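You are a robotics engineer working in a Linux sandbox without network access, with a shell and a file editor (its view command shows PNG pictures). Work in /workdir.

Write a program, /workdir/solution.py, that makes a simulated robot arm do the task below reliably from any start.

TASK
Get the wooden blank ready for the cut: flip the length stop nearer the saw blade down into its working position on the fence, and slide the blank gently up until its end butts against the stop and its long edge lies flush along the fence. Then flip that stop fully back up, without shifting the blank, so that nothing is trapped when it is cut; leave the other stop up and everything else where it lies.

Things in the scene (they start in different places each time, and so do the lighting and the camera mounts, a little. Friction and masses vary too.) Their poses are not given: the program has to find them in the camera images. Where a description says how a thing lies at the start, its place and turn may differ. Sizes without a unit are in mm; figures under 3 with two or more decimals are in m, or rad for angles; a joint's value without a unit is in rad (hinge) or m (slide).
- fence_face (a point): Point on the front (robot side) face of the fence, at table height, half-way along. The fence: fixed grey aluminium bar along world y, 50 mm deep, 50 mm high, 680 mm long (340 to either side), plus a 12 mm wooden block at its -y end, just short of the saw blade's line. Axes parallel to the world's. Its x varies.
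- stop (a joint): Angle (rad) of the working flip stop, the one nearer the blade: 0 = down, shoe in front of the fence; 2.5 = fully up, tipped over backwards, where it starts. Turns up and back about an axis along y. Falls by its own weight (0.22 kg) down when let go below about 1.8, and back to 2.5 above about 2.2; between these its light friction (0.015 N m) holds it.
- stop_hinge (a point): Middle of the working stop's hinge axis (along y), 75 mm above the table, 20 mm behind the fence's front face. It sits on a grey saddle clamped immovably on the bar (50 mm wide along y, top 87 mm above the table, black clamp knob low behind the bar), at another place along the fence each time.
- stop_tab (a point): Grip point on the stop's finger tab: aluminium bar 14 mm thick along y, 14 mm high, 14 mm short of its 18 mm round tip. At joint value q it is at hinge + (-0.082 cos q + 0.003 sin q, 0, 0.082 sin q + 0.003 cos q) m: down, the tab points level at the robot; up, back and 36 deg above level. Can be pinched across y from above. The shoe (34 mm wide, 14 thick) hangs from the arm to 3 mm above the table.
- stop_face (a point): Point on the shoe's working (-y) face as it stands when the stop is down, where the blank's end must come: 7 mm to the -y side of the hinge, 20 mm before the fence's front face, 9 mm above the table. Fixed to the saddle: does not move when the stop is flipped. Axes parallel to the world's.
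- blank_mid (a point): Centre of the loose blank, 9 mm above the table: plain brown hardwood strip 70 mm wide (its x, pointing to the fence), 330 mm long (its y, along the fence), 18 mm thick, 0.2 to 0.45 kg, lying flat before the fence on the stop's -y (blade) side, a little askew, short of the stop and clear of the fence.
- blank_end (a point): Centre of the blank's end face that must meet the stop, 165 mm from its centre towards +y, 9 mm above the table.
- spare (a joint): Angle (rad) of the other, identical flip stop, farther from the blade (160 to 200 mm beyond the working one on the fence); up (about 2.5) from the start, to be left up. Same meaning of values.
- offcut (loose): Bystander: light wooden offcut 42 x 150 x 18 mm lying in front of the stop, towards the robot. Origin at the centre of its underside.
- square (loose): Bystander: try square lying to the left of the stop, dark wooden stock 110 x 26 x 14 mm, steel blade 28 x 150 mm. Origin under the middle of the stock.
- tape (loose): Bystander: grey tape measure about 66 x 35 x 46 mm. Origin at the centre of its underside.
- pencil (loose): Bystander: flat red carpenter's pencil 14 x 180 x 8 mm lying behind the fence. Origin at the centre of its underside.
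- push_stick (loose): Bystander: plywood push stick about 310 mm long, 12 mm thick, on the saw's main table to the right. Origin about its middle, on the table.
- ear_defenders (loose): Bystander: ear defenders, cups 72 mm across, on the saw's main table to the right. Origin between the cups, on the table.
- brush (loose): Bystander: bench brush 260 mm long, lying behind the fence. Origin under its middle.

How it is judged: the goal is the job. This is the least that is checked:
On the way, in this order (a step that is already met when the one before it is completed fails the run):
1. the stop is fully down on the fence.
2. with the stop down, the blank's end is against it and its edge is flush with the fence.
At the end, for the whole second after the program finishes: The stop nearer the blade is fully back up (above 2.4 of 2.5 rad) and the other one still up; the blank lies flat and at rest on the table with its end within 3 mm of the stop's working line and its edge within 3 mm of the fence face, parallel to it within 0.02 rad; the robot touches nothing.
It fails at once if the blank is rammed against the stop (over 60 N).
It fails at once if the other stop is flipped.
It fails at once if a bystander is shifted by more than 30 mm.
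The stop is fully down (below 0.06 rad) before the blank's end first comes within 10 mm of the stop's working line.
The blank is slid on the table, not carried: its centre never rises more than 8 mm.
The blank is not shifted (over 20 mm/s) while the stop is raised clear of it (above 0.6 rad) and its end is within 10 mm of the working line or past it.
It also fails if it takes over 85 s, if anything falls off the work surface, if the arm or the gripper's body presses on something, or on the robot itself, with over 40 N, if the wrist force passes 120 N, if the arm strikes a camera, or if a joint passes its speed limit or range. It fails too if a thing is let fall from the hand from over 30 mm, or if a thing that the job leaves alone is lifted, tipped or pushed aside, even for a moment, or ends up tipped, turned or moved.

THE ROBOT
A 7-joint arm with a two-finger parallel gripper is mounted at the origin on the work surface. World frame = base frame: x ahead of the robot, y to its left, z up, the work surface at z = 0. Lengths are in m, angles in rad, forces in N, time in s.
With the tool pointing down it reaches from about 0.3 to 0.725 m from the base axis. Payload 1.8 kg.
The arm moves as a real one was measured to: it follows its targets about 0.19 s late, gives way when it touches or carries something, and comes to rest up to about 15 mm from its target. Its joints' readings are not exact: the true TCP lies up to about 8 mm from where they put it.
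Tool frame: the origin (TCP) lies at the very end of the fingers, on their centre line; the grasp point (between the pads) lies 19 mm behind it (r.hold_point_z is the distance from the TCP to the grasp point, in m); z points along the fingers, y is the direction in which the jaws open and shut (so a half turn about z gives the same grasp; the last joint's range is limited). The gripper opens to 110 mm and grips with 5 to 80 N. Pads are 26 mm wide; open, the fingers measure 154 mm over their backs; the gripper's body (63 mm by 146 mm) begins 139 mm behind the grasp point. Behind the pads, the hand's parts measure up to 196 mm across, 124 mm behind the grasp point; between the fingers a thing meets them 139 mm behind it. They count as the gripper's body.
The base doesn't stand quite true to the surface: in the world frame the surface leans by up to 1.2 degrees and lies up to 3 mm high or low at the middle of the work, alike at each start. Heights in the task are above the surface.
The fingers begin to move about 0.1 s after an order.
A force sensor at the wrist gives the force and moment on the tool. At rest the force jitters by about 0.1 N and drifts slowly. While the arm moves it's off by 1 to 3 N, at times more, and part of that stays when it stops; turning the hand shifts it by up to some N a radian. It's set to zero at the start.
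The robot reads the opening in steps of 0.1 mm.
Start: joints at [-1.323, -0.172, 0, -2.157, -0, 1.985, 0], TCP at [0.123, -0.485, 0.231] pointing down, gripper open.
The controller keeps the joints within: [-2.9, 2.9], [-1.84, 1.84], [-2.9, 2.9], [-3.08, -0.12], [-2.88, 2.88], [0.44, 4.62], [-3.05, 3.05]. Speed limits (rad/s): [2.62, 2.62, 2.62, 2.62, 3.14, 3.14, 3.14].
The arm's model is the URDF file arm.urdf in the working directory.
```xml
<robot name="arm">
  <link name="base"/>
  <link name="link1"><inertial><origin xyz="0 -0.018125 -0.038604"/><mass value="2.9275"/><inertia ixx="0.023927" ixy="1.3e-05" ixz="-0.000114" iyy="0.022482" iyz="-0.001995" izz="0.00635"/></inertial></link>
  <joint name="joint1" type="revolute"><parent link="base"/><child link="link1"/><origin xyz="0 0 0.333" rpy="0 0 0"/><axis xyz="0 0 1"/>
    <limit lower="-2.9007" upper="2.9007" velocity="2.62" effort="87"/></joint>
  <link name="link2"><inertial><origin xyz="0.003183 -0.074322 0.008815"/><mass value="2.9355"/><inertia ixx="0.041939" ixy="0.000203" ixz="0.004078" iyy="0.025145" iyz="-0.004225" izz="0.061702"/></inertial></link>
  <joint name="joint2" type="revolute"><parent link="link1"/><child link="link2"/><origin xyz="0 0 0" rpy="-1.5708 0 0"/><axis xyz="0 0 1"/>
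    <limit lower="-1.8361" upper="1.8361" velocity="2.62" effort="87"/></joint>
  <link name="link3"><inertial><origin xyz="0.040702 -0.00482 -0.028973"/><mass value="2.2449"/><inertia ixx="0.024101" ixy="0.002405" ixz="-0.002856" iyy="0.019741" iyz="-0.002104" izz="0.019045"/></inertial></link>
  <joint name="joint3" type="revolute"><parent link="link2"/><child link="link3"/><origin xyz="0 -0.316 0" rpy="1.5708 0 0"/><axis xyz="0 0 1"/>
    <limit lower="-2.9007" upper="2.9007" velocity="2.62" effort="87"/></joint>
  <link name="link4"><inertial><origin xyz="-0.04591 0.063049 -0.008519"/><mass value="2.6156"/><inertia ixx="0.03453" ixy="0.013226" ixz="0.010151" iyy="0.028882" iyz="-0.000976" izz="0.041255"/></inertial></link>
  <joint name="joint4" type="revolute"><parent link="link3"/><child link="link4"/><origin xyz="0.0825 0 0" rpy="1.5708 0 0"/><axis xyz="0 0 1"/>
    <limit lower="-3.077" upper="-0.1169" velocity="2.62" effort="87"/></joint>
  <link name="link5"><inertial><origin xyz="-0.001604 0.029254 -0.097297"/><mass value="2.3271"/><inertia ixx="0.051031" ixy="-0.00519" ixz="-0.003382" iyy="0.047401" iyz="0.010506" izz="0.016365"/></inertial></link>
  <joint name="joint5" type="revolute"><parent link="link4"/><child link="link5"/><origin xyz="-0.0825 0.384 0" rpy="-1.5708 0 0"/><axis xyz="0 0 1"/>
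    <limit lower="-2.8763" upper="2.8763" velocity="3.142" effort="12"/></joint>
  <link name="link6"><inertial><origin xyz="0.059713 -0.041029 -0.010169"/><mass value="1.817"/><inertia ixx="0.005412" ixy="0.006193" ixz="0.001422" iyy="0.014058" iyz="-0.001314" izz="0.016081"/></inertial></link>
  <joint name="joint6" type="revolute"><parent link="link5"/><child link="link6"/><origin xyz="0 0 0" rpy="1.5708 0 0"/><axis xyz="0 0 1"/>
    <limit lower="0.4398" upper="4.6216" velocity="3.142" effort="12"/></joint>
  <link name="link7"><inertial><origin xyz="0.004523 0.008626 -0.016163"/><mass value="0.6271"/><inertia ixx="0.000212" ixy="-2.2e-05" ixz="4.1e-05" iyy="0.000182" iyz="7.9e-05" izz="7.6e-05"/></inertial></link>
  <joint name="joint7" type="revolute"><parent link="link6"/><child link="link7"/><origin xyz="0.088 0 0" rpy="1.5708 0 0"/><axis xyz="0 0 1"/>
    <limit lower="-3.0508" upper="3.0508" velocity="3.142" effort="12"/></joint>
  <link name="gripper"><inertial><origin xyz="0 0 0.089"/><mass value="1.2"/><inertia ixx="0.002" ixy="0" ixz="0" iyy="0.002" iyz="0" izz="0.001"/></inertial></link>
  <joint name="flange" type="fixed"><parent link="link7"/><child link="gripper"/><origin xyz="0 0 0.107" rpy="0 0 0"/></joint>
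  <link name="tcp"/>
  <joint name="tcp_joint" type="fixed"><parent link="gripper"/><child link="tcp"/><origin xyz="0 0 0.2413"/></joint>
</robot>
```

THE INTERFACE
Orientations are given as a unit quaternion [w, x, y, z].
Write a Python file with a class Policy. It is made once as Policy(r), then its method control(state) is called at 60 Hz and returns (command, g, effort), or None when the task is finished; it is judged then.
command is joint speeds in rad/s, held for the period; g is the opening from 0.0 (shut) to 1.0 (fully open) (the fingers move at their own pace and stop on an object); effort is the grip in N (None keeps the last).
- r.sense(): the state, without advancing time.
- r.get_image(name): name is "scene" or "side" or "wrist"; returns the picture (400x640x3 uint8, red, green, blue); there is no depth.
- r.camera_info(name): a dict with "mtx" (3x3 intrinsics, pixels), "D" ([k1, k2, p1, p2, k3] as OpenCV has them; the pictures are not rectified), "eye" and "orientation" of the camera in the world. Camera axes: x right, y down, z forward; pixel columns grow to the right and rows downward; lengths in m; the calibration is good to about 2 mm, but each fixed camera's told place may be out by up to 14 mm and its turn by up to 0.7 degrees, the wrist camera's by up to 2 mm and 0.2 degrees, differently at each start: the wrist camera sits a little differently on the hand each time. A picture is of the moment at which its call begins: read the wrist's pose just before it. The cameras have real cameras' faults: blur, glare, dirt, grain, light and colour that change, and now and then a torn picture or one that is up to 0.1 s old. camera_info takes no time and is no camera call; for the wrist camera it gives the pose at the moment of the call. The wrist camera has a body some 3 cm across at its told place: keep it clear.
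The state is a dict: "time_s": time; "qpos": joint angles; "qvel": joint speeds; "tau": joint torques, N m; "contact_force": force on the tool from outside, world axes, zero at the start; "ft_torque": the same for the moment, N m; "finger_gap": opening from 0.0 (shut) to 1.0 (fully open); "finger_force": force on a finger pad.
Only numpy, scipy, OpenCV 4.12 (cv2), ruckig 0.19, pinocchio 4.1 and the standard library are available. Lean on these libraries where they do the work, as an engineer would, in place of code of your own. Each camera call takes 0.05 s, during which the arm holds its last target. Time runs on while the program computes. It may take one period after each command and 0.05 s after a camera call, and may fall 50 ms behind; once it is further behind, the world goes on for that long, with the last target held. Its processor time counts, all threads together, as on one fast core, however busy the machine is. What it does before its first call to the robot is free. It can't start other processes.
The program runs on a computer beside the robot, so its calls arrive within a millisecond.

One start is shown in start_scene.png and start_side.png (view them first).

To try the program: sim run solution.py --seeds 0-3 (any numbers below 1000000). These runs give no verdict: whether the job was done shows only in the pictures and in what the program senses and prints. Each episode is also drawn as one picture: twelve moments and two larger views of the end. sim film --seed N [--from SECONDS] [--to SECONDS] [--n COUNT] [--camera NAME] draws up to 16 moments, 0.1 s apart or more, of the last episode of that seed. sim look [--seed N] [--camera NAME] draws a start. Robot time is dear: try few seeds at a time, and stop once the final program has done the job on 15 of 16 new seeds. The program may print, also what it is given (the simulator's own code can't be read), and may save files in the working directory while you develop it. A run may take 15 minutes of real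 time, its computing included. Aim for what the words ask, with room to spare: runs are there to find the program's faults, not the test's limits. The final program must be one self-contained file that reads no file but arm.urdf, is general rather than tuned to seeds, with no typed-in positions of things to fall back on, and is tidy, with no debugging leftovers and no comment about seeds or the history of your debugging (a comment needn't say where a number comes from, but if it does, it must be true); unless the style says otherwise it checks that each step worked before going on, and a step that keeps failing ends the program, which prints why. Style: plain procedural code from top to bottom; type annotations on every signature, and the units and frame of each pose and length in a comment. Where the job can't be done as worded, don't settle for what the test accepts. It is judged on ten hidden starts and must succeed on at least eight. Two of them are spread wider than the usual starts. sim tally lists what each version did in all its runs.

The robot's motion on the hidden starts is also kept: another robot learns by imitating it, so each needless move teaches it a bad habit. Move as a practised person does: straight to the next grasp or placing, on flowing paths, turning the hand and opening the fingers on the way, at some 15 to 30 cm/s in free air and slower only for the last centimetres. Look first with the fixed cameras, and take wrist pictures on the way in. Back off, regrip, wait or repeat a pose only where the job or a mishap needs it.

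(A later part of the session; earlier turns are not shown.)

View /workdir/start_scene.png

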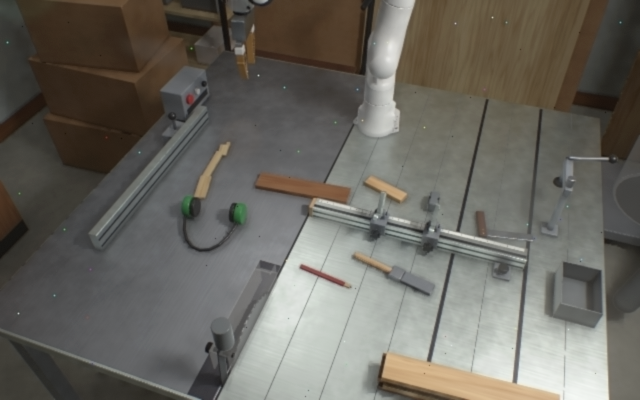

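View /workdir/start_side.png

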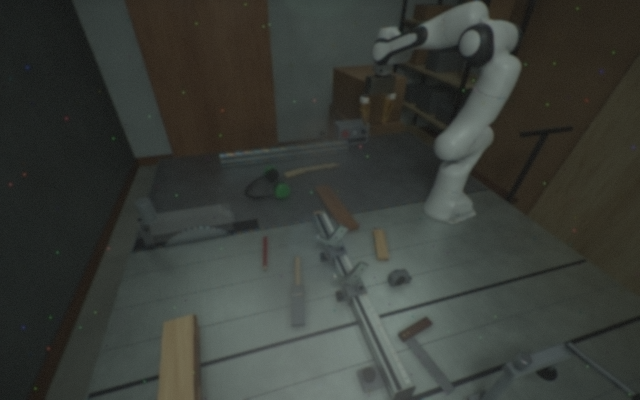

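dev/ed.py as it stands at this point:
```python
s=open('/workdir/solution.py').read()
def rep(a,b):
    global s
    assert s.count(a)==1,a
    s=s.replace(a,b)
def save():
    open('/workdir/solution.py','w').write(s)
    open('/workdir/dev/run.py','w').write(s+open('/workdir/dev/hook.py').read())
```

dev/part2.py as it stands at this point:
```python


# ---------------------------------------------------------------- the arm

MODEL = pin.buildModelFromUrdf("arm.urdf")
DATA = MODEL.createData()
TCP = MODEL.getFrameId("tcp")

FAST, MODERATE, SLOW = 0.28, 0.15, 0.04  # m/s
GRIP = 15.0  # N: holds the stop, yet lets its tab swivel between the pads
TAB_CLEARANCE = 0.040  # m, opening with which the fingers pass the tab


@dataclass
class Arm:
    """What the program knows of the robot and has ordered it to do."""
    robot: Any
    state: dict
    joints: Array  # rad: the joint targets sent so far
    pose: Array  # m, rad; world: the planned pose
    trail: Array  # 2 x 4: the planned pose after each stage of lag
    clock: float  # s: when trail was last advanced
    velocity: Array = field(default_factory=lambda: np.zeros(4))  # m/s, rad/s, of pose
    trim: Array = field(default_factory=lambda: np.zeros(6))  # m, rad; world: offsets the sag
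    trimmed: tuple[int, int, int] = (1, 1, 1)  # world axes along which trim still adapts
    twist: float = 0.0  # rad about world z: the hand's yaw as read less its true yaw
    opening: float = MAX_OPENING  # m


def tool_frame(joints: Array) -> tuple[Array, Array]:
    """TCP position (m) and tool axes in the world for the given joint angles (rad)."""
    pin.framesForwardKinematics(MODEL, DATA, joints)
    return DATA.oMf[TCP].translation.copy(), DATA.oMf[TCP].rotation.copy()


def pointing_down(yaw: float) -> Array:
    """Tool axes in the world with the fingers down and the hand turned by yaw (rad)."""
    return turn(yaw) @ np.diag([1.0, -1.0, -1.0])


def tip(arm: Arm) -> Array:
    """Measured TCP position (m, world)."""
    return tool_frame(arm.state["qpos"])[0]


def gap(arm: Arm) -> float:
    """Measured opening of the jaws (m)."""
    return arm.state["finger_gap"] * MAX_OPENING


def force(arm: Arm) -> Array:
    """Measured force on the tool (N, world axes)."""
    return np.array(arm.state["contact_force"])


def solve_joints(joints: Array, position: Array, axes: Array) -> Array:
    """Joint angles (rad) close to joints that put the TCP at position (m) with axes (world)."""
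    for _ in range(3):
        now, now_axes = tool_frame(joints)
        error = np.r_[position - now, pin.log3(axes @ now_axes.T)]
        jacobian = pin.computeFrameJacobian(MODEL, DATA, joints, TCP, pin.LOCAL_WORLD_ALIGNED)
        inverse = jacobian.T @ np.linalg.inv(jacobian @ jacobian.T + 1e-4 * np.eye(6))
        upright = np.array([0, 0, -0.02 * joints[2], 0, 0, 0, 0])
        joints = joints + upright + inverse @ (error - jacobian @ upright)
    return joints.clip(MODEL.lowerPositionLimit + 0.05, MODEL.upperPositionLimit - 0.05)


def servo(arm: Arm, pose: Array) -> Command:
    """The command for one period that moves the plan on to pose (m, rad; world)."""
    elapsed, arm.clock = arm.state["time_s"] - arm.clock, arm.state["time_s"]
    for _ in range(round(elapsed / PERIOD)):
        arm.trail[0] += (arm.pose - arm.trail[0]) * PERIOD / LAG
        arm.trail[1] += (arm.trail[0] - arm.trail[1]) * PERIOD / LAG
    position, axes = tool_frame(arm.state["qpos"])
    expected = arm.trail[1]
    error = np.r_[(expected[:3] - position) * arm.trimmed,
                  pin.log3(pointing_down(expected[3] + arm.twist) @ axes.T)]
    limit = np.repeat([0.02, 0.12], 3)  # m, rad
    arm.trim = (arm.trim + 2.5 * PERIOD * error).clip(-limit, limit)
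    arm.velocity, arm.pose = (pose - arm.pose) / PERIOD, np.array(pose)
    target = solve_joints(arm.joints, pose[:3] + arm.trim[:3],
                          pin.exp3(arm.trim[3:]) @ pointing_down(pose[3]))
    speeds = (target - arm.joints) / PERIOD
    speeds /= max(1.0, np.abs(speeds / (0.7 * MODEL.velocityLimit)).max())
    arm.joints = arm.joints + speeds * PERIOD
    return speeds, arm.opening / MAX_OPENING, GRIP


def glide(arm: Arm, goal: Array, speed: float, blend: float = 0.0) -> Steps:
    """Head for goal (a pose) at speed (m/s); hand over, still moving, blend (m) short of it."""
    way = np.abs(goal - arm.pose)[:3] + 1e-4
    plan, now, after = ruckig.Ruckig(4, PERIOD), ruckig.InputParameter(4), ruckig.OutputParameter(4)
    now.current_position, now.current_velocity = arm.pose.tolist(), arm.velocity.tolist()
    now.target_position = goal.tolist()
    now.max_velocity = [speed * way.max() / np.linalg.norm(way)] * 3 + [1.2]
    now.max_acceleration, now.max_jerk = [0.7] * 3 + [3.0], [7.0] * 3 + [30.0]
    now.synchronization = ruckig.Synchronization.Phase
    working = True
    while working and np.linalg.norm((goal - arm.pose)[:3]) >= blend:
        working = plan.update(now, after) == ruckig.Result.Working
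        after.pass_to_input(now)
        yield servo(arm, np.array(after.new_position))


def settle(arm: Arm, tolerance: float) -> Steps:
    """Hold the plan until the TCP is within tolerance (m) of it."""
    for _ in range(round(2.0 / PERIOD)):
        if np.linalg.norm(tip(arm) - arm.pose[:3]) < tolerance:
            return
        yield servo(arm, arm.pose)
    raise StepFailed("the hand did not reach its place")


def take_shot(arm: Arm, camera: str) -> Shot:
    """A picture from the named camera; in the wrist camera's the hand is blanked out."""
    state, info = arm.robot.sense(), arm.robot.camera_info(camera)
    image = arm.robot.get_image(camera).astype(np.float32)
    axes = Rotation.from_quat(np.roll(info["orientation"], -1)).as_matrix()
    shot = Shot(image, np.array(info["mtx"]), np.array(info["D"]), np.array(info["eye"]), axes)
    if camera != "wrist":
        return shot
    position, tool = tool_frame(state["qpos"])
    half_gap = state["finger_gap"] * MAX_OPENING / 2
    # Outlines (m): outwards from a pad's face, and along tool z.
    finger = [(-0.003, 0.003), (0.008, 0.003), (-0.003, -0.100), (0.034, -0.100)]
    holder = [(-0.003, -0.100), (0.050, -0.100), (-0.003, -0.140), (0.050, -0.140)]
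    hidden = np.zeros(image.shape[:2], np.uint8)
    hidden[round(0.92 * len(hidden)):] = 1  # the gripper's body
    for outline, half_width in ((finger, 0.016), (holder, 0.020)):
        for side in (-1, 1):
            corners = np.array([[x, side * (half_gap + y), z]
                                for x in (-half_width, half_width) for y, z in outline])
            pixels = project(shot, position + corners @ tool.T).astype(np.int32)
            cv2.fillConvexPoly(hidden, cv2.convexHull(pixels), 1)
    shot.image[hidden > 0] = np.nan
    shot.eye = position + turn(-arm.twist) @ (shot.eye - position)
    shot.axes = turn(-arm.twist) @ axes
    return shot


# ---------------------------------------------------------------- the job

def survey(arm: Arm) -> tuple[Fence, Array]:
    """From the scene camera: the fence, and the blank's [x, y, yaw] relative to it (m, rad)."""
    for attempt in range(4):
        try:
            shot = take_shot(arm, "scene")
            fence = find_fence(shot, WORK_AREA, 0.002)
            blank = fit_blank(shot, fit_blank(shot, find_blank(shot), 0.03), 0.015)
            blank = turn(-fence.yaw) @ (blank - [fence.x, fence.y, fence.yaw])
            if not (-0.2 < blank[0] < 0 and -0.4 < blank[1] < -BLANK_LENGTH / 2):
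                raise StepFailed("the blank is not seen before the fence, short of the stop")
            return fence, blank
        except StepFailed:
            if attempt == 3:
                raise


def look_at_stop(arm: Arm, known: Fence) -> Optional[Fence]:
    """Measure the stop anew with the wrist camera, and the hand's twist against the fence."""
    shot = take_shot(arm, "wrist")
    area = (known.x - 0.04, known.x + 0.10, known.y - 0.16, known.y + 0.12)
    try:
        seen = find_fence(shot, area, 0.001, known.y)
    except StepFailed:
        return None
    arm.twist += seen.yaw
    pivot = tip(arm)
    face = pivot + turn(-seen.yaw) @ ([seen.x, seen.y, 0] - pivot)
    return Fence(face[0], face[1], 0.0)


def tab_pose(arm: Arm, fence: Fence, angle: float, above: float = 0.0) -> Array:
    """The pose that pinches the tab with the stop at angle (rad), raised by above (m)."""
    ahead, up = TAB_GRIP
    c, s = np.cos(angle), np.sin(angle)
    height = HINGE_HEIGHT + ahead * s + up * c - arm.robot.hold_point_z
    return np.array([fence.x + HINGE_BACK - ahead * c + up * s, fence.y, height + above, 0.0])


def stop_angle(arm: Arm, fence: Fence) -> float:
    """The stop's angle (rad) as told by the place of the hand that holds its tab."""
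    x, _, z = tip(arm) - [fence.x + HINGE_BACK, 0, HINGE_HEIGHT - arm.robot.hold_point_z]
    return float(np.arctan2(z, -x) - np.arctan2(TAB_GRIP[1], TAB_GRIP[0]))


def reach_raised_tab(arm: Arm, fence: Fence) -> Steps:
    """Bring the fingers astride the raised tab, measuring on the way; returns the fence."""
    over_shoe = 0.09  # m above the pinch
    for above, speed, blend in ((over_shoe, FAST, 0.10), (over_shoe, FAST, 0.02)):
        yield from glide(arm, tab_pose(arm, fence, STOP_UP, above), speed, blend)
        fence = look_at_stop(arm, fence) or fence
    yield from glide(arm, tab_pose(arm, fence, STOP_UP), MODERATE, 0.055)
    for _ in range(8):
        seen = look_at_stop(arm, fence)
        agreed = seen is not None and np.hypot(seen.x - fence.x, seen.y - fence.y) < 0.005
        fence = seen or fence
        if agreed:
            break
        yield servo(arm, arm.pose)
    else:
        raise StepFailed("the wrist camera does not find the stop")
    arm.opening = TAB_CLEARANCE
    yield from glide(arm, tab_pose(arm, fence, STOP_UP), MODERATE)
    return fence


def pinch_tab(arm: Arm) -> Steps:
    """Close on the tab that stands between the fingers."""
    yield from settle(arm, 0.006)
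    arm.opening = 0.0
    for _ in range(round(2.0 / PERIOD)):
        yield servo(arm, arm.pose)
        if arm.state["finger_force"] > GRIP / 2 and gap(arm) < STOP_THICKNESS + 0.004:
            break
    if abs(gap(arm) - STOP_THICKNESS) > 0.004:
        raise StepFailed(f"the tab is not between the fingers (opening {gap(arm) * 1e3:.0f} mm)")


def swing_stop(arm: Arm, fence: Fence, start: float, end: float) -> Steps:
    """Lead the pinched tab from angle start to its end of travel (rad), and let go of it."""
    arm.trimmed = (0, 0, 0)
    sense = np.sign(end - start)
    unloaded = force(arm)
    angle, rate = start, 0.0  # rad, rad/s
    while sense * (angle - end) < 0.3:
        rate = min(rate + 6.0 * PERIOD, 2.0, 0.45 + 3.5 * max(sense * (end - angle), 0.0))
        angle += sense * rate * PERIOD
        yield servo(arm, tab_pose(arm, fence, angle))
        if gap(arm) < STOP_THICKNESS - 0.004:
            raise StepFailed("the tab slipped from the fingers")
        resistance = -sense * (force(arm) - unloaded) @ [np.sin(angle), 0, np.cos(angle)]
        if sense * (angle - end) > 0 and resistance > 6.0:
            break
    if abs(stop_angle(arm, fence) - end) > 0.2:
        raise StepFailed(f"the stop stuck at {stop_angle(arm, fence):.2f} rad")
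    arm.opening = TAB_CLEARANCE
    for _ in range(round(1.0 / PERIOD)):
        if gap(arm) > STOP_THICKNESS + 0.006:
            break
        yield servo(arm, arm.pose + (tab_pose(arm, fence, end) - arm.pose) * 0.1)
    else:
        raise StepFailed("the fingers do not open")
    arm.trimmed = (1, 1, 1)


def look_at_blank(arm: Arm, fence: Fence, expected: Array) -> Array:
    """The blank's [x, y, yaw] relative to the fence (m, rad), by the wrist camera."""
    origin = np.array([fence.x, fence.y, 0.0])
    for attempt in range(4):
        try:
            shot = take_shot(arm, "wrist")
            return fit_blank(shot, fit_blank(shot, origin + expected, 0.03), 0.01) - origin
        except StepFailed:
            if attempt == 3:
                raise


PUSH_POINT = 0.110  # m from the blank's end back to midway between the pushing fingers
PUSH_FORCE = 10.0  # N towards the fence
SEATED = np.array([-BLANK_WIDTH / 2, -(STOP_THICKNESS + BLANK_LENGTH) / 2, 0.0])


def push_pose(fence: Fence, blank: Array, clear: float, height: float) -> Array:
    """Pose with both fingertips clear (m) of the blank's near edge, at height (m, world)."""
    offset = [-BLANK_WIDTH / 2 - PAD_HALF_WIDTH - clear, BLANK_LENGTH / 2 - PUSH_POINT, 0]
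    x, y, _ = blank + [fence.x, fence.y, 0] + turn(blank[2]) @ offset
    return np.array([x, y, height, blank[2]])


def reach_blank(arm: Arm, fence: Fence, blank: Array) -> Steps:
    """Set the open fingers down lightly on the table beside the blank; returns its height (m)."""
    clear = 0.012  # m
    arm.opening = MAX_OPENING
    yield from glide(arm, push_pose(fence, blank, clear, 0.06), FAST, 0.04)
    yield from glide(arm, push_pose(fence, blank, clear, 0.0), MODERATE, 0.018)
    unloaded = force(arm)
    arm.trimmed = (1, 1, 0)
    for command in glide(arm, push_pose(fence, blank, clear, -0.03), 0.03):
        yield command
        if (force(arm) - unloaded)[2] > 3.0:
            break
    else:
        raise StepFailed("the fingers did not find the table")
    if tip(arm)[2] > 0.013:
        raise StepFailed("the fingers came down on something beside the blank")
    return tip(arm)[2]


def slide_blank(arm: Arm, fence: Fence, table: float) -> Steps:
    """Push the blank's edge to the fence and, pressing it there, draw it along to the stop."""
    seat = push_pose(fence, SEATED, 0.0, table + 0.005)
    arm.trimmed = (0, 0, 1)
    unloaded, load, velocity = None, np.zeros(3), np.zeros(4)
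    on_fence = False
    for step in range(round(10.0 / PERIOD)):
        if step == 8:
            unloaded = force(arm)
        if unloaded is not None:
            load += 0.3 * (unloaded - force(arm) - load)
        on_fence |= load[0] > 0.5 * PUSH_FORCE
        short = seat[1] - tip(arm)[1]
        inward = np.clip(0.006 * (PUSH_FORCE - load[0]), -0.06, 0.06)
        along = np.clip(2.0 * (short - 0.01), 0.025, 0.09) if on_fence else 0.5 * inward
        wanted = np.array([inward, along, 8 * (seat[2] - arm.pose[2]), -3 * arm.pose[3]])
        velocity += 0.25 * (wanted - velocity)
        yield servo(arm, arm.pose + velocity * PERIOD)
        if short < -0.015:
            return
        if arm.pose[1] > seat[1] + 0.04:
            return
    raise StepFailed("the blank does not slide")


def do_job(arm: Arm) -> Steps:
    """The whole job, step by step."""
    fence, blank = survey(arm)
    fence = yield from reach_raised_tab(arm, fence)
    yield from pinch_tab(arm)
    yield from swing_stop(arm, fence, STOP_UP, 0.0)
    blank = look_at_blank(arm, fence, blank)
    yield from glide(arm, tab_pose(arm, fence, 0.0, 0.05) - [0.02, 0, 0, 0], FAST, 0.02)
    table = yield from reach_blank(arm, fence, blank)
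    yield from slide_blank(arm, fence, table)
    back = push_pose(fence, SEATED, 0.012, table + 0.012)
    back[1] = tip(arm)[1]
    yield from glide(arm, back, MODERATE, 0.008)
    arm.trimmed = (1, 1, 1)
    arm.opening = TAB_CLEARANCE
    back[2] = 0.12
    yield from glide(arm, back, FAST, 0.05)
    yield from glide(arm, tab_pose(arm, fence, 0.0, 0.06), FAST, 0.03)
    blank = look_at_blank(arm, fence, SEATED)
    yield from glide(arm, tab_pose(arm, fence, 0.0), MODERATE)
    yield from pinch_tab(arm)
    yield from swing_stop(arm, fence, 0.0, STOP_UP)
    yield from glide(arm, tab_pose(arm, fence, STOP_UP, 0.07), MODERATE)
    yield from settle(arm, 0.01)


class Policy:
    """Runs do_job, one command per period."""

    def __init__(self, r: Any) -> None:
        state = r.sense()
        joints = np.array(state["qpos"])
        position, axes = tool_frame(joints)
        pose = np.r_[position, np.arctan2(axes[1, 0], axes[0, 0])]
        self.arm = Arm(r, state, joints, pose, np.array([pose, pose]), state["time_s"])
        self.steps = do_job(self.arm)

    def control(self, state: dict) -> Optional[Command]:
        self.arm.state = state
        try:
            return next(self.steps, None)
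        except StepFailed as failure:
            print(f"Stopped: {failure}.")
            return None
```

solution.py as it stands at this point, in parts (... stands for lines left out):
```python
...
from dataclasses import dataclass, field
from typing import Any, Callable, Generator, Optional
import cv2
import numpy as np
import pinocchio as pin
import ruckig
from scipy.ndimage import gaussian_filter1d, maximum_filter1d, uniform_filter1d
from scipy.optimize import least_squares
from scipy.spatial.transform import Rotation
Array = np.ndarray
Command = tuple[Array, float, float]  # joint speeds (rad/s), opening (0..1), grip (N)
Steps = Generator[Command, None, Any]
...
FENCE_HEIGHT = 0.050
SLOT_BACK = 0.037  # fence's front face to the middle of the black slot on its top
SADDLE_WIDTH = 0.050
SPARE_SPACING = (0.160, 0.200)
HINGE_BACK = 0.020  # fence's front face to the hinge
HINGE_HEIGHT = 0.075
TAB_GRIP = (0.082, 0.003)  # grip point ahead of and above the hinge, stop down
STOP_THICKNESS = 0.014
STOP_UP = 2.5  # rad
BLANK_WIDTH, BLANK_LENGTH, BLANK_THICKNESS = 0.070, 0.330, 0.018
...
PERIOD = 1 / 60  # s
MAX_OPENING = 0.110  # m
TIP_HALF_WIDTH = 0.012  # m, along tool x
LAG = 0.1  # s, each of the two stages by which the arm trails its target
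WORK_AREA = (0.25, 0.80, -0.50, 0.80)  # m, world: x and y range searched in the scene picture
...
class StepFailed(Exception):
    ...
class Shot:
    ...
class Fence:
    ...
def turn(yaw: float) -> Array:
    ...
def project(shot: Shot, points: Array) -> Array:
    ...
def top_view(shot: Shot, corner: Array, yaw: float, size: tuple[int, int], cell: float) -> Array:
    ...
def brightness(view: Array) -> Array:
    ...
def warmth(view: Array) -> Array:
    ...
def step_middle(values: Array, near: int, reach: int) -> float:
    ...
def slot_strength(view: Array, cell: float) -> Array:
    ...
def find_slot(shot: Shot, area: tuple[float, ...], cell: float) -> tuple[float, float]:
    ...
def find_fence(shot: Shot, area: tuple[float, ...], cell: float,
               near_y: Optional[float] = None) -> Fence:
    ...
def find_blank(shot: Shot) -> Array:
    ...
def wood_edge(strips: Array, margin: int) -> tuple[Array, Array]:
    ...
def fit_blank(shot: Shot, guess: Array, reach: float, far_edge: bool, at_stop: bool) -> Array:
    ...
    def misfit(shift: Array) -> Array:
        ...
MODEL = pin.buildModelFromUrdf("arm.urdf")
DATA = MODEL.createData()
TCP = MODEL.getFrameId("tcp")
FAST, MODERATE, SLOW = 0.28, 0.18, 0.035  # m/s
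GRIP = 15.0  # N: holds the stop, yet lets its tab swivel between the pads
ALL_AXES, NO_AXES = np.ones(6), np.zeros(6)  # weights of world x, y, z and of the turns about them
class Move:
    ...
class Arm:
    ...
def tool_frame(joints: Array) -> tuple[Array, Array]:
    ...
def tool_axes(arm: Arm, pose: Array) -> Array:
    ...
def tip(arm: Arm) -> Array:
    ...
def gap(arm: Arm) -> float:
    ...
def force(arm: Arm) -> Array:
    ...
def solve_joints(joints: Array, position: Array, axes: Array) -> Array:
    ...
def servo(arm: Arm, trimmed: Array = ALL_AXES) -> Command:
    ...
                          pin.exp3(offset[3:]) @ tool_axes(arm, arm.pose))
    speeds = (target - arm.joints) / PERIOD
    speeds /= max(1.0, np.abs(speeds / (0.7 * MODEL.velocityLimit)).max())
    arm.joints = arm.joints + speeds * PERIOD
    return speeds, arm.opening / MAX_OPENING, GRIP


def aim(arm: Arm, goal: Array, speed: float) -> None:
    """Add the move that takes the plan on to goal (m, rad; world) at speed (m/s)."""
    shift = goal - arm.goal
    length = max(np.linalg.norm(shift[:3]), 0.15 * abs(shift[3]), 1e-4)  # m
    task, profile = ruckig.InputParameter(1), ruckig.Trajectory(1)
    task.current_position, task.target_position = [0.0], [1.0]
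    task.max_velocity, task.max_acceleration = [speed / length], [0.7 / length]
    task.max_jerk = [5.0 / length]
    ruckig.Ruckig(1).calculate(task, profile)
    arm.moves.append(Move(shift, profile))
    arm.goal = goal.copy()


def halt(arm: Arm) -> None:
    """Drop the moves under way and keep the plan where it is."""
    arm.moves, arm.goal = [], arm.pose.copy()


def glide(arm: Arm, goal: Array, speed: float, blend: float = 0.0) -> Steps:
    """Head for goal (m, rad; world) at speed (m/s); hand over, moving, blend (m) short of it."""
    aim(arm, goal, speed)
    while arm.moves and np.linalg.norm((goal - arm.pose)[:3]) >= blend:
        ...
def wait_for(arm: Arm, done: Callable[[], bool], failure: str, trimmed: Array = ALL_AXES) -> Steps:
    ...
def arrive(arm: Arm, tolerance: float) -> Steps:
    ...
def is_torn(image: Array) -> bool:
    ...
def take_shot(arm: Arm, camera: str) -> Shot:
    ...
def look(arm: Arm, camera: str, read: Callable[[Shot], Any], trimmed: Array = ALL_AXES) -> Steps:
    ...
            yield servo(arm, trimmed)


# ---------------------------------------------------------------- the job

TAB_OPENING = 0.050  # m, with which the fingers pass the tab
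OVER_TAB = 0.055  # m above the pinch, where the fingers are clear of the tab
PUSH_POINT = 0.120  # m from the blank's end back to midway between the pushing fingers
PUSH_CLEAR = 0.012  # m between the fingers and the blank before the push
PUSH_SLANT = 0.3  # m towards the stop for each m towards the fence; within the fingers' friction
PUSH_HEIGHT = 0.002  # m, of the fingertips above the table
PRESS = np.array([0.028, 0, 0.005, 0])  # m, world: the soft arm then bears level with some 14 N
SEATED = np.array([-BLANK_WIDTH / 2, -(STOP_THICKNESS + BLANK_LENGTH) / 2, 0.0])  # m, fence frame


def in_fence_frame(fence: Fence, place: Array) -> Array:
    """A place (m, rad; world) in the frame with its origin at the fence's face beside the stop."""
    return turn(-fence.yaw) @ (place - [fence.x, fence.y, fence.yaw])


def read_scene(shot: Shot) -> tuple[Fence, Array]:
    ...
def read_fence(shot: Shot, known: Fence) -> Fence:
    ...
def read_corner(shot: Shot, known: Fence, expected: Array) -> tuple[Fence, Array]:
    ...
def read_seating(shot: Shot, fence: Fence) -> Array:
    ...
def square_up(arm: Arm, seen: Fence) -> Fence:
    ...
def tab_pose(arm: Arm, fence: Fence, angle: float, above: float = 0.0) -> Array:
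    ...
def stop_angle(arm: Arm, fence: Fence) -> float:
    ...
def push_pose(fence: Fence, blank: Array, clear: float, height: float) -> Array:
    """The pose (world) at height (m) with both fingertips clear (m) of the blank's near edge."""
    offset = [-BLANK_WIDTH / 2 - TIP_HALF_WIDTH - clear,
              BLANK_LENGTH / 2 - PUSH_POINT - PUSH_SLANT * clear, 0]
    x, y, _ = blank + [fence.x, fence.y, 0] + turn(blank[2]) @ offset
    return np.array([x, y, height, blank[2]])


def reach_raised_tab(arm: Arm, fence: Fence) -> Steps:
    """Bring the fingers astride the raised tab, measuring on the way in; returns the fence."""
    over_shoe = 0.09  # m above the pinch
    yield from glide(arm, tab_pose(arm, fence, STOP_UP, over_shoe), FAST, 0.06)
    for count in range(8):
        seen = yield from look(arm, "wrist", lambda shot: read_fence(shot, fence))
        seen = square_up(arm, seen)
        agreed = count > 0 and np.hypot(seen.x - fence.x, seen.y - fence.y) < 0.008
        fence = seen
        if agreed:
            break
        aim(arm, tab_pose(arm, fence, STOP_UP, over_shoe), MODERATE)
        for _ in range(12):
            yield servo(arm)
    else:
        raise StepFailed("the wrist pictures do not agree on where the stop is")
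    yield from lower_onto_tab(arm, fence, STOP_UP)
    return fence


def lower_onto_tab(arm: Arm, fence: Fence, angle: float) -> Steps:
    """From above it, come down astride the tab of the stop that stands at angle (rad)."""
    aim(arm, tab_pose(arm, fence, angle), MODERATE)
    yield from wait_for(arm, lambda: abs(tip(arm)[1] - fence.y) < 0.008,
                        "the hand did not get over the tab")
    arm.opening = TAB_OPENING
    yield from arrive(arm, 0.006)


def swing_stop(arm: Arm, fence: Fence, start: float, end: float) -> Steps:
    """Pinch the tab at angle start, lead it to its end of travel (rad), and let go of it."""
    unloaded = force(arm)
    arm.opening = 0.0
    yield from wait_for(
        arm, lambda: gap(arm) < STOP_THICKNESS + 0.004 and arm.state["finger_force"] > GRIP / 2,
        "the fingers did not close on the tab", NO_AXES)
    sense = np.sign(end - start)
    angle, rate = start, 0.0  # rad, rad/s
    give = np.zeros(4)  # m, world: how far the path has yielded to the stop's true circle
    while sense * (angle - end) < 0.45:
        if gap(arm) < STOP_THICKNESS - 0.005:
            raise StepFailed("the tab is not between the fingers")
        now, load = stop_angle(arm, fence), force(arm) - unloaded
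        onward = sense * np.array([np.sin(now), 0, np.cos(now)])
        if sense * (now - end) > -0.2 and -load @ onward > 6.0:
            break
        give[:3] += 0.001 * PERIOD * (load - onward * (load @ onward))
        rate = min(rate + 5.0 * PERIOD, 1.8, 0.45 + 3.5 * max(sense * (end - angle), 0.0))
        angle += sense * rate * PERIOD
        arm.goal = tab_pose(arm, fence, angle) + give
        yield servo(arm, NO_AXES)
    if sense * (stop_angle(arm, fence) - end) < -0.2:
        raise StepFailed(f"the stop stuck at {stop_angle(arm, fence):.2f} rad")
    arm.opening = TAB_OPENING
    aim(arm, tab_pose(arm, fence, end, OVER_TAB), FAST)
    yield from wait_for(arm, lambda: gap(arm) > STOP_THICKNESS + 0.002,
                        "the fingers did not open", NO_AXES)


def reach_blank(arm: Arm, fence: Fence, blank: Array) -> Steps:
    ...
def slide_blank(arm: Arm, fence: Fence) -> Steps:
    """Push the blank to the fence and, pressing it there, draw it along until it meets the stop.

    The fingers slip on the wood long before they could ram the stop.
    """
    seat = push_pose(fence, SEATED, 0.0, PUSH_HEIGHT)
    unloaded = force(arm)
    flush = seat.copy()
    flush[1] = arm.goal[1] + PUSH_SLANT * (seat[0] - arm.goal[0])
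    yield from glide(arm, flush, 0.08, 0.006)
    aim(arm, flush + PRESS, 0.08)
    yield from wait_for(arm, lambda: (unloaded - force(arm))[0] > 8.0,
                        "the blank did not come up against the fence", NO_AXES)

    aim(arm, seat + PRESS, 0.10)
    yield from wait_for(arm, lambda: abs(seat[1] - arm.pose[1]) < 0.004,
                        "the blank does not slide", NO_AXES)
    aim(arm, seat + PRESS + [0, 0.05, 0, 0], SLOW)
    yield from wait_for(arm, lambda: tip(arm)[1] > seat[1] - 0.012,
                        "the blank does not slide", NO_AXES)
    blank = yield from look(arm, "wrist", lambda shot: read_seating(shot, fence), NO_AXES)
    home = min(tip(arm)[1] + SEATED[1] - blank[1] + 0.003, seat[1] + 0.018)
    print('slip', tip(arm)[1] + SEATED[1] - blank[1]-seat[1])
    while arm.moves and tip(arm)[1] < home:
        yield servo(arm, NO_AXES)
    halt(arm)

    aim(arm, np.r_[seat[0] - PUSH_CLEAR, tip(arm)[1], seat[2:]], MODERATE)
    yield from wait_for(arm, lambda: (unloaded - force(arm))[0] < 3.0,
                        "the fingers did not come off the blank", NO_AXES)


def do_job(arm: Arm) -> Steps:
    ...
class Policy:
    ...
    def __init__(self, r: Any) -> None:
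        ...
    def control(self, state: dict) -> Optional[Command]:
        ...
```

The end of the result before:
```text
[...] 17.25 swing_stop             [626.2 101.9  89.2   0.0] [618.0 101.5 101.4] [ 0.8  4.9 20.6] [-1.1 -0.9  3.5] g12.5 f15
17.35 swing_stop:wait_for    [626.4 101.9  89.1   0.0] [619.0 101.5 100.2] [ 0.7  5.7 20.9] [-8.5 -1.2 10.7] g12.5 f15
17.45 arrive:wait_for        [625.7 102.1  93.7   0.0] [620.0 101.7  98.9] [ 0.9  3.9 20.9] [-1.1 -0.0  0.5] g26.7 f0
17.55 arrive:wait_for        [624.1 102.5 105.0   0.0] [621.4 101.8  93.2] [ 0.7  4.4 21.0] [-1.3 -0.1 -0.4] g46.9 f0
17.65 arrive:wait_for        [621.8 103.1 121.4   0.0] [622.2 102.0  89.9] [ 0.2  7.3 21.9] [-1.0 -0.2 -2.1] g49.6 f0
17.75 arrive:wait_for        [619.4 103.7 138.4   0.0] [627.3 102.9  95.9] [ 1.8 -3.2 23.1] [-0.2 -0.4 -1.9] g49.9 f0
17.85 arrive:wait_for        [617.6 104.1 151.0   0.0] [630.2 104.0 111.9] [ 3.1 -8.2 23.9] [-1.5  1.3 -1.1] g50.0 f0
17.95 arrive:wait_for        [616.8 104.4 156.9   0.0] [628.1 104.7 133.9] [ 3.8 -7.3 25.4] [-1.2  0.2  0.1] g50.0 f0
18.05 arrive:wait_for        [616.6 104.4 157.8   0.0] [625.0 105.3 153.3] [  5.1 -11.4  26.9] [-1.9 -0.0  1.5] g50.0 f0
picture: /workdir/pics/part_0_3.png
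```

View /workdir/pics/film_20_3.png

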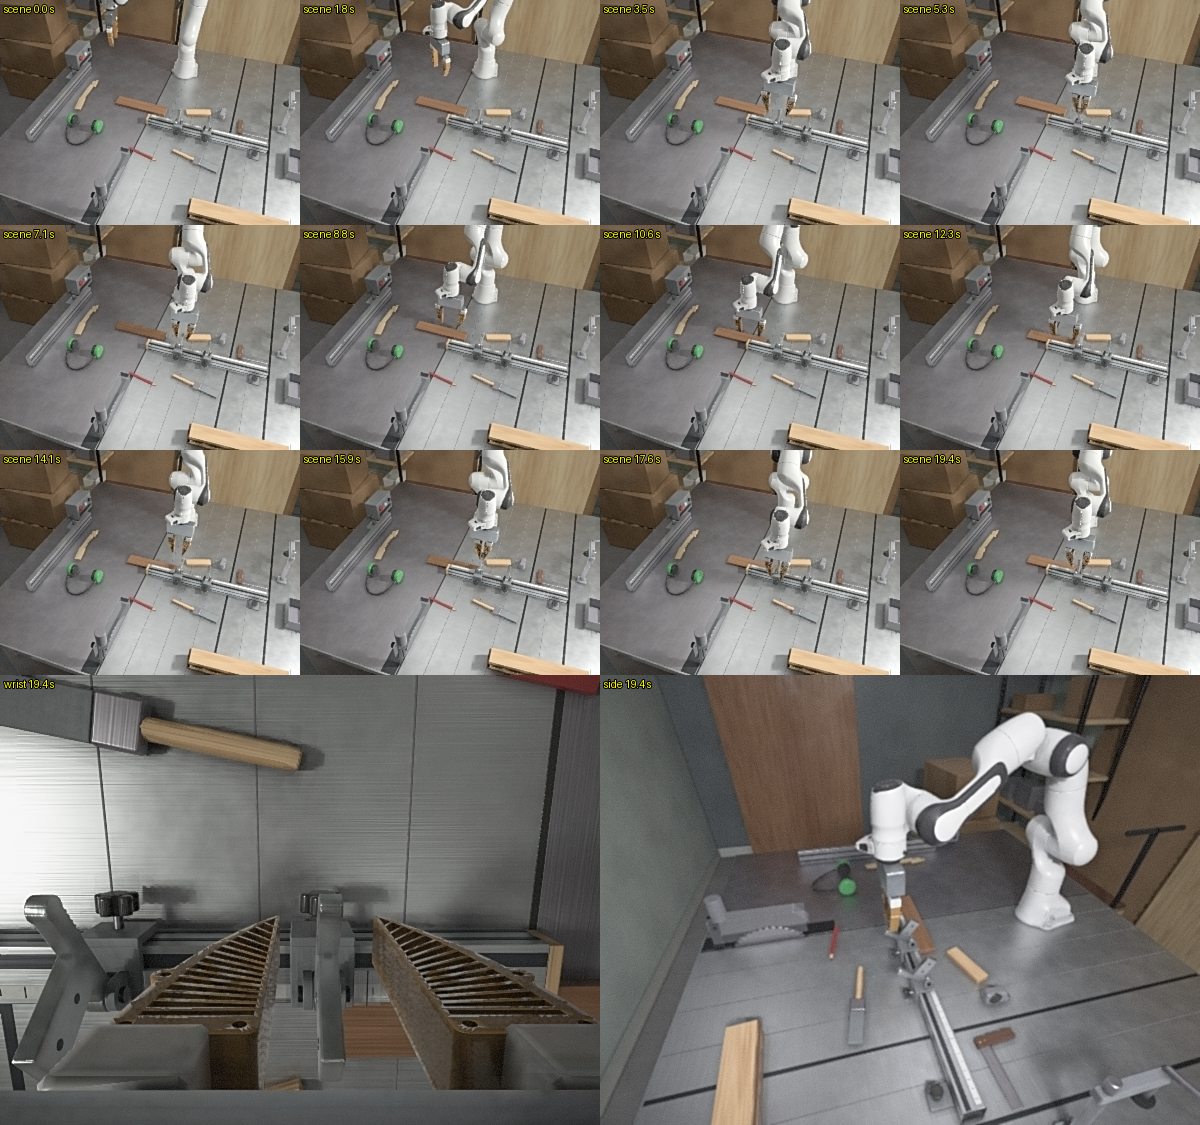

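```bash
cd /workdir/dev; python3 - <<'E'
import ed
from ed import rep,save
rep('''def aim(arm: Arm, goal: Array, speed: float) -> None:
    """Add the move that takes the plan on to goal (m, rad; world) at speed (m/s)."""''','''def aim(arm: Arm, goal: Array, speed: float, ramp: float = 0.7) -> None:
    """Add a move on to goal (m, rad; world) at speed (m/s), speeding up at ramp (m/s^2)."""''')
rep('''[0.7 / length]
    task.max_jerk = [5.0 / length]''','''[ramp / length]
    task.max_jerk = [10 * ramp ** 2 / length]''')
rep('''def halt(arm: Arm) -> None:
    """Drop the moves under way and keep the plan where it is."""
    arm.moves, arm.goal = [], arm.pose.copy()
''','''def ease_off(arm: Arm) -> None:
    """Stop bearing on what the hand touches: bring the plan back to where the hand is."""
    here = np.r_[tip(arm), arm.pose[3]]
    arm.moves, arm.goal, arm.trail[:] = [], arm.pose.copy(), here
    aim(arm, here, FAST, ramp=3.0)
''')
rep('''    aim(arm, tab_pose(arm, fence, end, OVER_TAB), FAST)
''','''    ease_off(arm)
    aim(arm, tab_pose(arm, fence, end, OVER_TAB), FAST)
''')
rep("rate = min(rate + 5.0 * PERIOD, 1.8, 0.45 + 3.5 * max(sense * (end - angle), 0.0))","rate = min(rate + 8.0 * PERIOD, 1.8, 0.45 + 3.5 * max(sense * (end - angle) + 0.08, 0.0))")
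rep("[0.028, 0, 0.005, 0]","[0.023, 0, 0.005, 0]")
rep("some 14 N","some 13 N")
s=ed.s
i=s.index('def lower_onto_tab');j=s.index('    sense = np.sign')
ed.s=s[:i]+'''def pinch_tab(arm: Arm, fence: Fence, angle: float) -> Steps:
    """Come down on the tab of the stop standing at angle (rad) and pinch it.

    Returns the fence (world), measured anew after a miss, and the force reading (N) before it.
    """
    for _ in range(3):
        aim(arm, tab_pose(arm, fence, angle), MODERATE)
        yield from wait_for(arm, lambda: abs(tip(arm)[1] - fence.y) < 0.008,
                            "the hand did not get over the tab")
        arm.opening = TAB_OPENING
        yield from arrive(arm, 0.007)
        unloaded = force(arm)
        arm.opening = 0.0
        yield from wait_for(arm, lambda: gap(arm) < 0.004 or (
            gap(arm) < STOP_THICKNESS + 0.004 and arm.state["finger_force"] > GRIP / 2),
            "the fingers did not close on the tab", NO_AXES)
        if gap(arm) > STOP_THICKNESS - 0.005:
            return fence, unloaded
        arm.opening = MAX_OPENING
        yield from glide(arm, tab_pose(arm, fence, angle, OVER_SHOE), MODERATE)
        seen = yield from look(arm, "wrist", lambda shot: read_fence(shot, fence))
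        fence = square_up(arm, seen)
    raise StepFailed("the fingers keep missing the tab")


def swing_stop(arm: Arm, fence: Fence, start: float, end: float) -> Steps:
    """From above its tab, lead the stop from angle start to its end of travel (rad) and let go."""
    fence, unloaded = yield from pinch_tab(arm, fence, start)
'''+s[j:]
rep("the tab is not between the fingers","the tab slipped from the fingers")
rep("    over_shoe = 0.09  # m above the pinch\n","")
ed.s=ed.s.replace("over_shoe","OVER_SHOE")
rep("PUSH_POINT = ","OVER_SHOE = 0.090  # m above the pinch, where they are clear of the raised shoe too\nPUSH_POINT = ")
rep("def reach_raised_tab","def approach_stop")
rep("Bring the fingers astride the raised tab, measuring on the way in; returns the fence.","Fly in over the raised tab, measuring on the way; returns the fence (world).")
rep('''        if agreed:
            break
''','''        if agreed:
            return fence
''')
rep('''    else:
        raise StepFailed("the wrist pictures do not agree on where the stop is")
    yield from lower_onto_tab(arm, fence, STOP_UP)
    return fence
''','''    raise StepFailed("the wrist pictures do not agree on where the stop is")
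''')
s=ed.s
i=s.index('    aim(arm, flush + PRESS');j=s.index('class Policy')
ed.s=s[:i]+'''    aim(arm, flush + PRESS, 0.12)
    yield from wait_for(arm, lambda: (unloaded - force(arm))[0] > 6.0,
                        "the blank did not come up against the fence", NO_AXES)

    aim(arm, seat + PRESS, 0.10)
    yield from wait_for(arm, lambda: abs(seat[1] - arm.pose[1]) < 0.008,
                        "the blank does not slide", NO_AXES)
    aim(arm, seat + PRESS + [0, 0.05, 0, 0], SLOW)
    yield from wait_for(arm, lambda: tip(arm)[1] > seat[1] + PUSH_EXTRA or not arm.moves,
                        "the blank does not slide", NO_AXES)

    ease_off(arm)
    aim(arm, arm.goal - [PUSH_CLEAR, 0, 0, 0], MODERATE)
    yield from wait_for(arm, lambda: (unloaded - force(arm))[0] < 3.0,
                        "the fingers did not come off the blank", NO_AXES)


def seat_blank(arm: Arm, fence: Fence) -> Steps:
    """Slide the blank, in more strokes if it slips, until it is seen to lie in the corner."""
    for _ in range(4):
        yield from slide_blank(arm, fence)
        aim(arm, np.r_[arm.goal[:2], tab_pose(arm, fence, 0.0, OVER_TAB)[2:]], FAST)
        blank = yield from look(arm, "wrist", lambda shot: read_seating(shot, fence))
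        if (np.abs(blank - SEATED) < SEATED_WITHIN).all():
            return
        yield from glide(arm, push_pose(fence, blank, PUSH_CLEAR, PUSH_HEIGHT), MODERATE)
        yield from arrive(arm, 0.008)
    raise StepFailed("the blank will not lie against the fence and the stop")


def do_job(arm: Arm) -> Steps:
    """The whole job, step by step."""
    fence, blank = yield from look(arm, "scene", read_scene)

    fence = yield from approach_stop(arm, fence)
    yield from swing_stop(arm, fence, STOP_UP, 0.0)
    seen, blank = yield from look(arm, "wrist", lambda shot: read_corner(shot, fence, blank))
    fence = square_up(arm, seen)
    yield from glide(arm, arm.goal, FAST, 0.025)

    yield from reach_blank(arm, fence, blank)
    yield from seat_blank(arm, fence)
    yield from glide(arm, arm.goal, FAST, 0.07)

    arm.opening = TAB_OPENING
    yield from glide(arm, tab_pose(arm, fence, 0.0, OVER_TAB), FAST, 0.02)
    yield from swing_stop(arm, fence, 0.0, STOP_UP)
    yield from arrive(arm, 0.010)


'''+s[j:]
rep("PUSH_HEIGHT = ","PUSH_EXTRA = 0.008  # m that the fingers run on past the stop's line, to make up for their slip\nPUSH_HEIGHT = ")
rep("  # m, fence frame\n","  # m, fence frame\nSEATED_WITHIN = np.array([0.0025, 0.0025, 0.015])  # m, m, rad\n")
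save()
# dev-only: after the job, fly back and measure the blank again
open('post.py','w').write('''
_dj=do_job;_F=[]
_sb=seat_blank
def seat_blank(arm,fence):
    _F[:]=[fence];yield from _sb(arm,fence)
def do_job(arm):
    yield from _dj(arm)
    print('job end %.1f'%arm.state['time_s'])
    f=_F[0];yield from glide(arm,np.array([f.x+.09,f.y-.1,.16,0]),FAST,.03);yield from glide(arm,np.array([f.x-.08,f.y-.1,.16,0]),FAST,.03)
    yield from glide(arm,np.array([f.x-.08,f.y-.1,.07,0]),FAST);yield from arrive(arm,.003)
    print('AFTER');read_seating(take_shot(arm,'wrist'),f)
''')
E
cd ..; cat dev/run.py dev/post.py > dev/run2.py; sim run dev/run2.py --seeds 6-9
```

```bash
cd /workdir; cat > dev/sc.py <<'E'
import sys,pickle,glob
sys.path.insert(0,'/workdir')
from solution import *
np.set_printoptions(precision=3,suppress=True)
i=pickle.load(open('data/r_32958.pkl','rb'))[1][0];ims=[]
for n in list(range(3,28)):
    im=cv2.imread('pics/look_%d.png'%n)[...,::-1].astype(np.float32)
    sh=Shot(im,*i[4:]);v=np.clip(im/np.percentile(im[150:320,230:570],98)*255,0,255).astype(np.uint8).copy()
    try:
        F,b=read_scene(sh);print(n,np.array([F.x,F.y,F.yaw]),b)
        o=np.array([F.x,F.y,0]);R=turn(F.yaw)
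        cv2.circle(v,tuple(project(sh,(o+[.037,0,.05])[None])[0].round().astype(int)),2,(255,0,0),-1)
        P=np.array([[sx*.035,sy*.165,.018] for sx,sy in((1,1),(1,-1),(-1,-1),(-1,1))])@turn(b[2]).T+[b[0],b[1],0]
        cv2.polylines(v,[project(sh,P@R.T+o).round().astype(np.int32)],True,(0,255,0))
    except StepFailed as e: print(n,e)
    ims.append(v[150:320,200:570])
cv2.imwrite('/tmp/m.png',np.vstack([np.hstack(ims[k*5:k*5+5]) for k in range(5)])[...,::-1])
E
python3 dev/sc.py
```

View /tmp/m.png

```text
seed 6: ran (21.47 s, 0.07 s of it while the program computed)
  peaks (forces smoothed over 0.04 s; joint_speed as a share of its limit): {'wrist_N': 23.4, 'joint_speed': 0.41}
  printed:
    0.00 read_scene [array([0.5694, 0.0962, 0.021 ]), array([-0.0887, -0.2967, -0.1397])] twist 0.0000
    3.01 torn
    3.12 read_fence [0.561  0.0703 0.0311] twist 0.0000
    3.38 torn
    3.49 torn
    3.61 torn
    3.73 read_fence [ 0.5617  0.0937 -0.0007] twist 0.0311
    3.98 read_fence [0.5615 0.0934 0.0002] twist 0.0304
    7.33 read_corner [array([ 0.5621,  0.0965, -0.0015]), array([-0.087 , -0.3   , -0.1146])] twist 0.0305
    12.93 torn
    13.04 read_seating [-0.0366 -0.1733  0.0039] twist 0.0291
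    job end 17.9
    AFTER
    20.12 read_seating [-0.0353 -0.173   0.0035] twist 0.0291
    key 19791
seed 7: ran (20.4 s)
  peaks (forces smoothed over 0.04 s; joint_speed as a share of its limit): {'wrist_N': 22.66, 'joint_speed': 0.42}
  printed:
    0.00 read_scene [array([0.5452, 0.0858, 0.0096]), array([-0.0821, -0.2862, -0.0592])] twist 0.0000
    2.85 read_fence [0.5659 0.0684 0.0333] twist 0.0000
    3.10 torn
    3.22 torn
    3.33 read_fence [0.5674 0.0684 0.0021] twist 0.0333
    6.63 read_corner [array([ 0.5671,  0.0709, -0.005 ]), array([-0.0785, -0.2821, -0.0562])] twist 0.0353
    11.88 read_seating [-0.0355 -0.1738  0.0049] twist 0.0303
    job end 16.8
    AFTER
    19.05 read_seating [-0.0345 -0.1742  0.0037] twist 0.0303
    key 8268
seed 8: ran (20.58 s)
  peaks (forces smoothed over 0.04 s; joint_speed as a share of its limit): {'wrist_N': 17.74, 'joint_speed': 0.4}
  printed:
    0.00 read_scene [array([0.5731, 0.2026, 0.001 ]), array([-0.0772, -0.291 , -0.0747])] twist 0.0000
    3.23 read_fence [0.5531 0.2015 0.0261] twist 0.0000
    3.48 read_fence [0.5545 0.2022 0.006 ] twist 0.0261
    6.70 read_corner [array([ 0.5547,  0.2052, -0.0058]), array([-0.0782, -0.287 , -0.0681])] twist 0.0321
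    12.25 read_seating [-0.0358 -0.1724  0.0067] twist 0.0263
    job end 17.0
    AFTER
    19.23 read_seating [-0.0349 -0.1729  0.0057] twist 0.0263
    key 54068
seed 9: ran (20.27 s)
  peaks (forces smoothed over 0.04 s; joint_speed as a share of its limit): {'wrist_N': 21.71, 'joint_speed': 0.47}
  printed:
    0.00 read_scene [array([0.611 , 0.1397, 0.0199]), array([-0.0763, -0.265 , -0.1195])] twist 0.0000
    3.15 torn
    3.27 read_fence [0.6165 0.1217 0.0306] twist 0.0000
    3.52 read_fence [ 0.6175  0.1234 -0.0001] twist 0.0306
    6.77 read_corner [array([ 0.617 ,  0.126 , -0.0005]), array([-0.0795, -0.2694, -0.1189])] twist 0.0305
    11.97 read_seating [-0.0358 -0.172   0.0035] twist 0.0300
    job end 16.7
    AFTER
    18.92 read_seating [-0.0346 -0.1737  0.0026] twist 0.0300
    key 18843
seed 6 drawn, picture: /workdir/pics/film_24_6.png
seed 7 drawn, picture: /workdir/pics/film_24_7.png
seed 8 drawn, picture: /workdir/pics/film_24_8.png
seed 9 drawn, picture: /workdir/pics/film_24_9.png
4 run
```

```text
3 [ 0.496  0.097 -0.012] [-0.07  -0.252  0.009]
4 [ 0.606  0.07  -0.014] [-0.071 -0.279  0.039]
5 [ 0.595  0.15  -0.039] [-0.064 -0.303 -0.102]
6 [0.567 0.117 0.034] [-0.059 -0.279 -0.106]
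7 [ 0.61   0.171 -0.021] [-0.075 -0.257  0.008]
8 [ 0.626  0.148 -0.014] [-0.067 -0.25  -0.003]
9 [0.551 0.145 0.035] [-0.071 -0.285 -0.106]
10 [0.627 0.175 0.024] [-0.086 -0.288 -0.107]
11 [0.555 0.19  0.01 ] [-0.086 -0.281  0.082]
12 [0.651 0.129 0.001] [-0.06  -0.24  -0.022]
13 [0.521 0.036 0.031] [-0.074 -0.263 -0.036]
14 [0.528 0.227 0.046] [-0.078 -0.29   0.121]
15 [ 0.618  0.169 -0.002] [-0.07  -0.259 -0.005]
16 [ 0.63   0.157 -0.036] [-0.071 -0.272 -0.12 ]
17 [ 0.547  0.084 -0.029] [-0.064 -0.256  0.081]
18 [ 0.573  0.076 -0.038] [-0.082 -0.252 -0.055]
19 [0.627 0.18  0.021] [-0.082 -0.266  0.088]
20 [ 0.555  0.144 -0.019] [-0.057 -0.275  0.105]
21 [0.594 0.105 0.015] [-0.063 -0.28   0.078]
22 [ 0.605  0.141 -0.009] [-0.077 -0.247  0.095]
23 [ 0.587  0.186 -0.003] [-0.072 -0.284  0.079]
24 [0.581 0.125 0.046] [-0.078 -0.26   0.051]
25 [0.495 0.158 0.042] [-0.077 -0.278  0.009]
26 [0.569 0.114 0.016] [-0.075 -0.28  -0.1  ]
27 [ 0.555  0.144 -0.019] [-0.057 -0.275  0.105]
```

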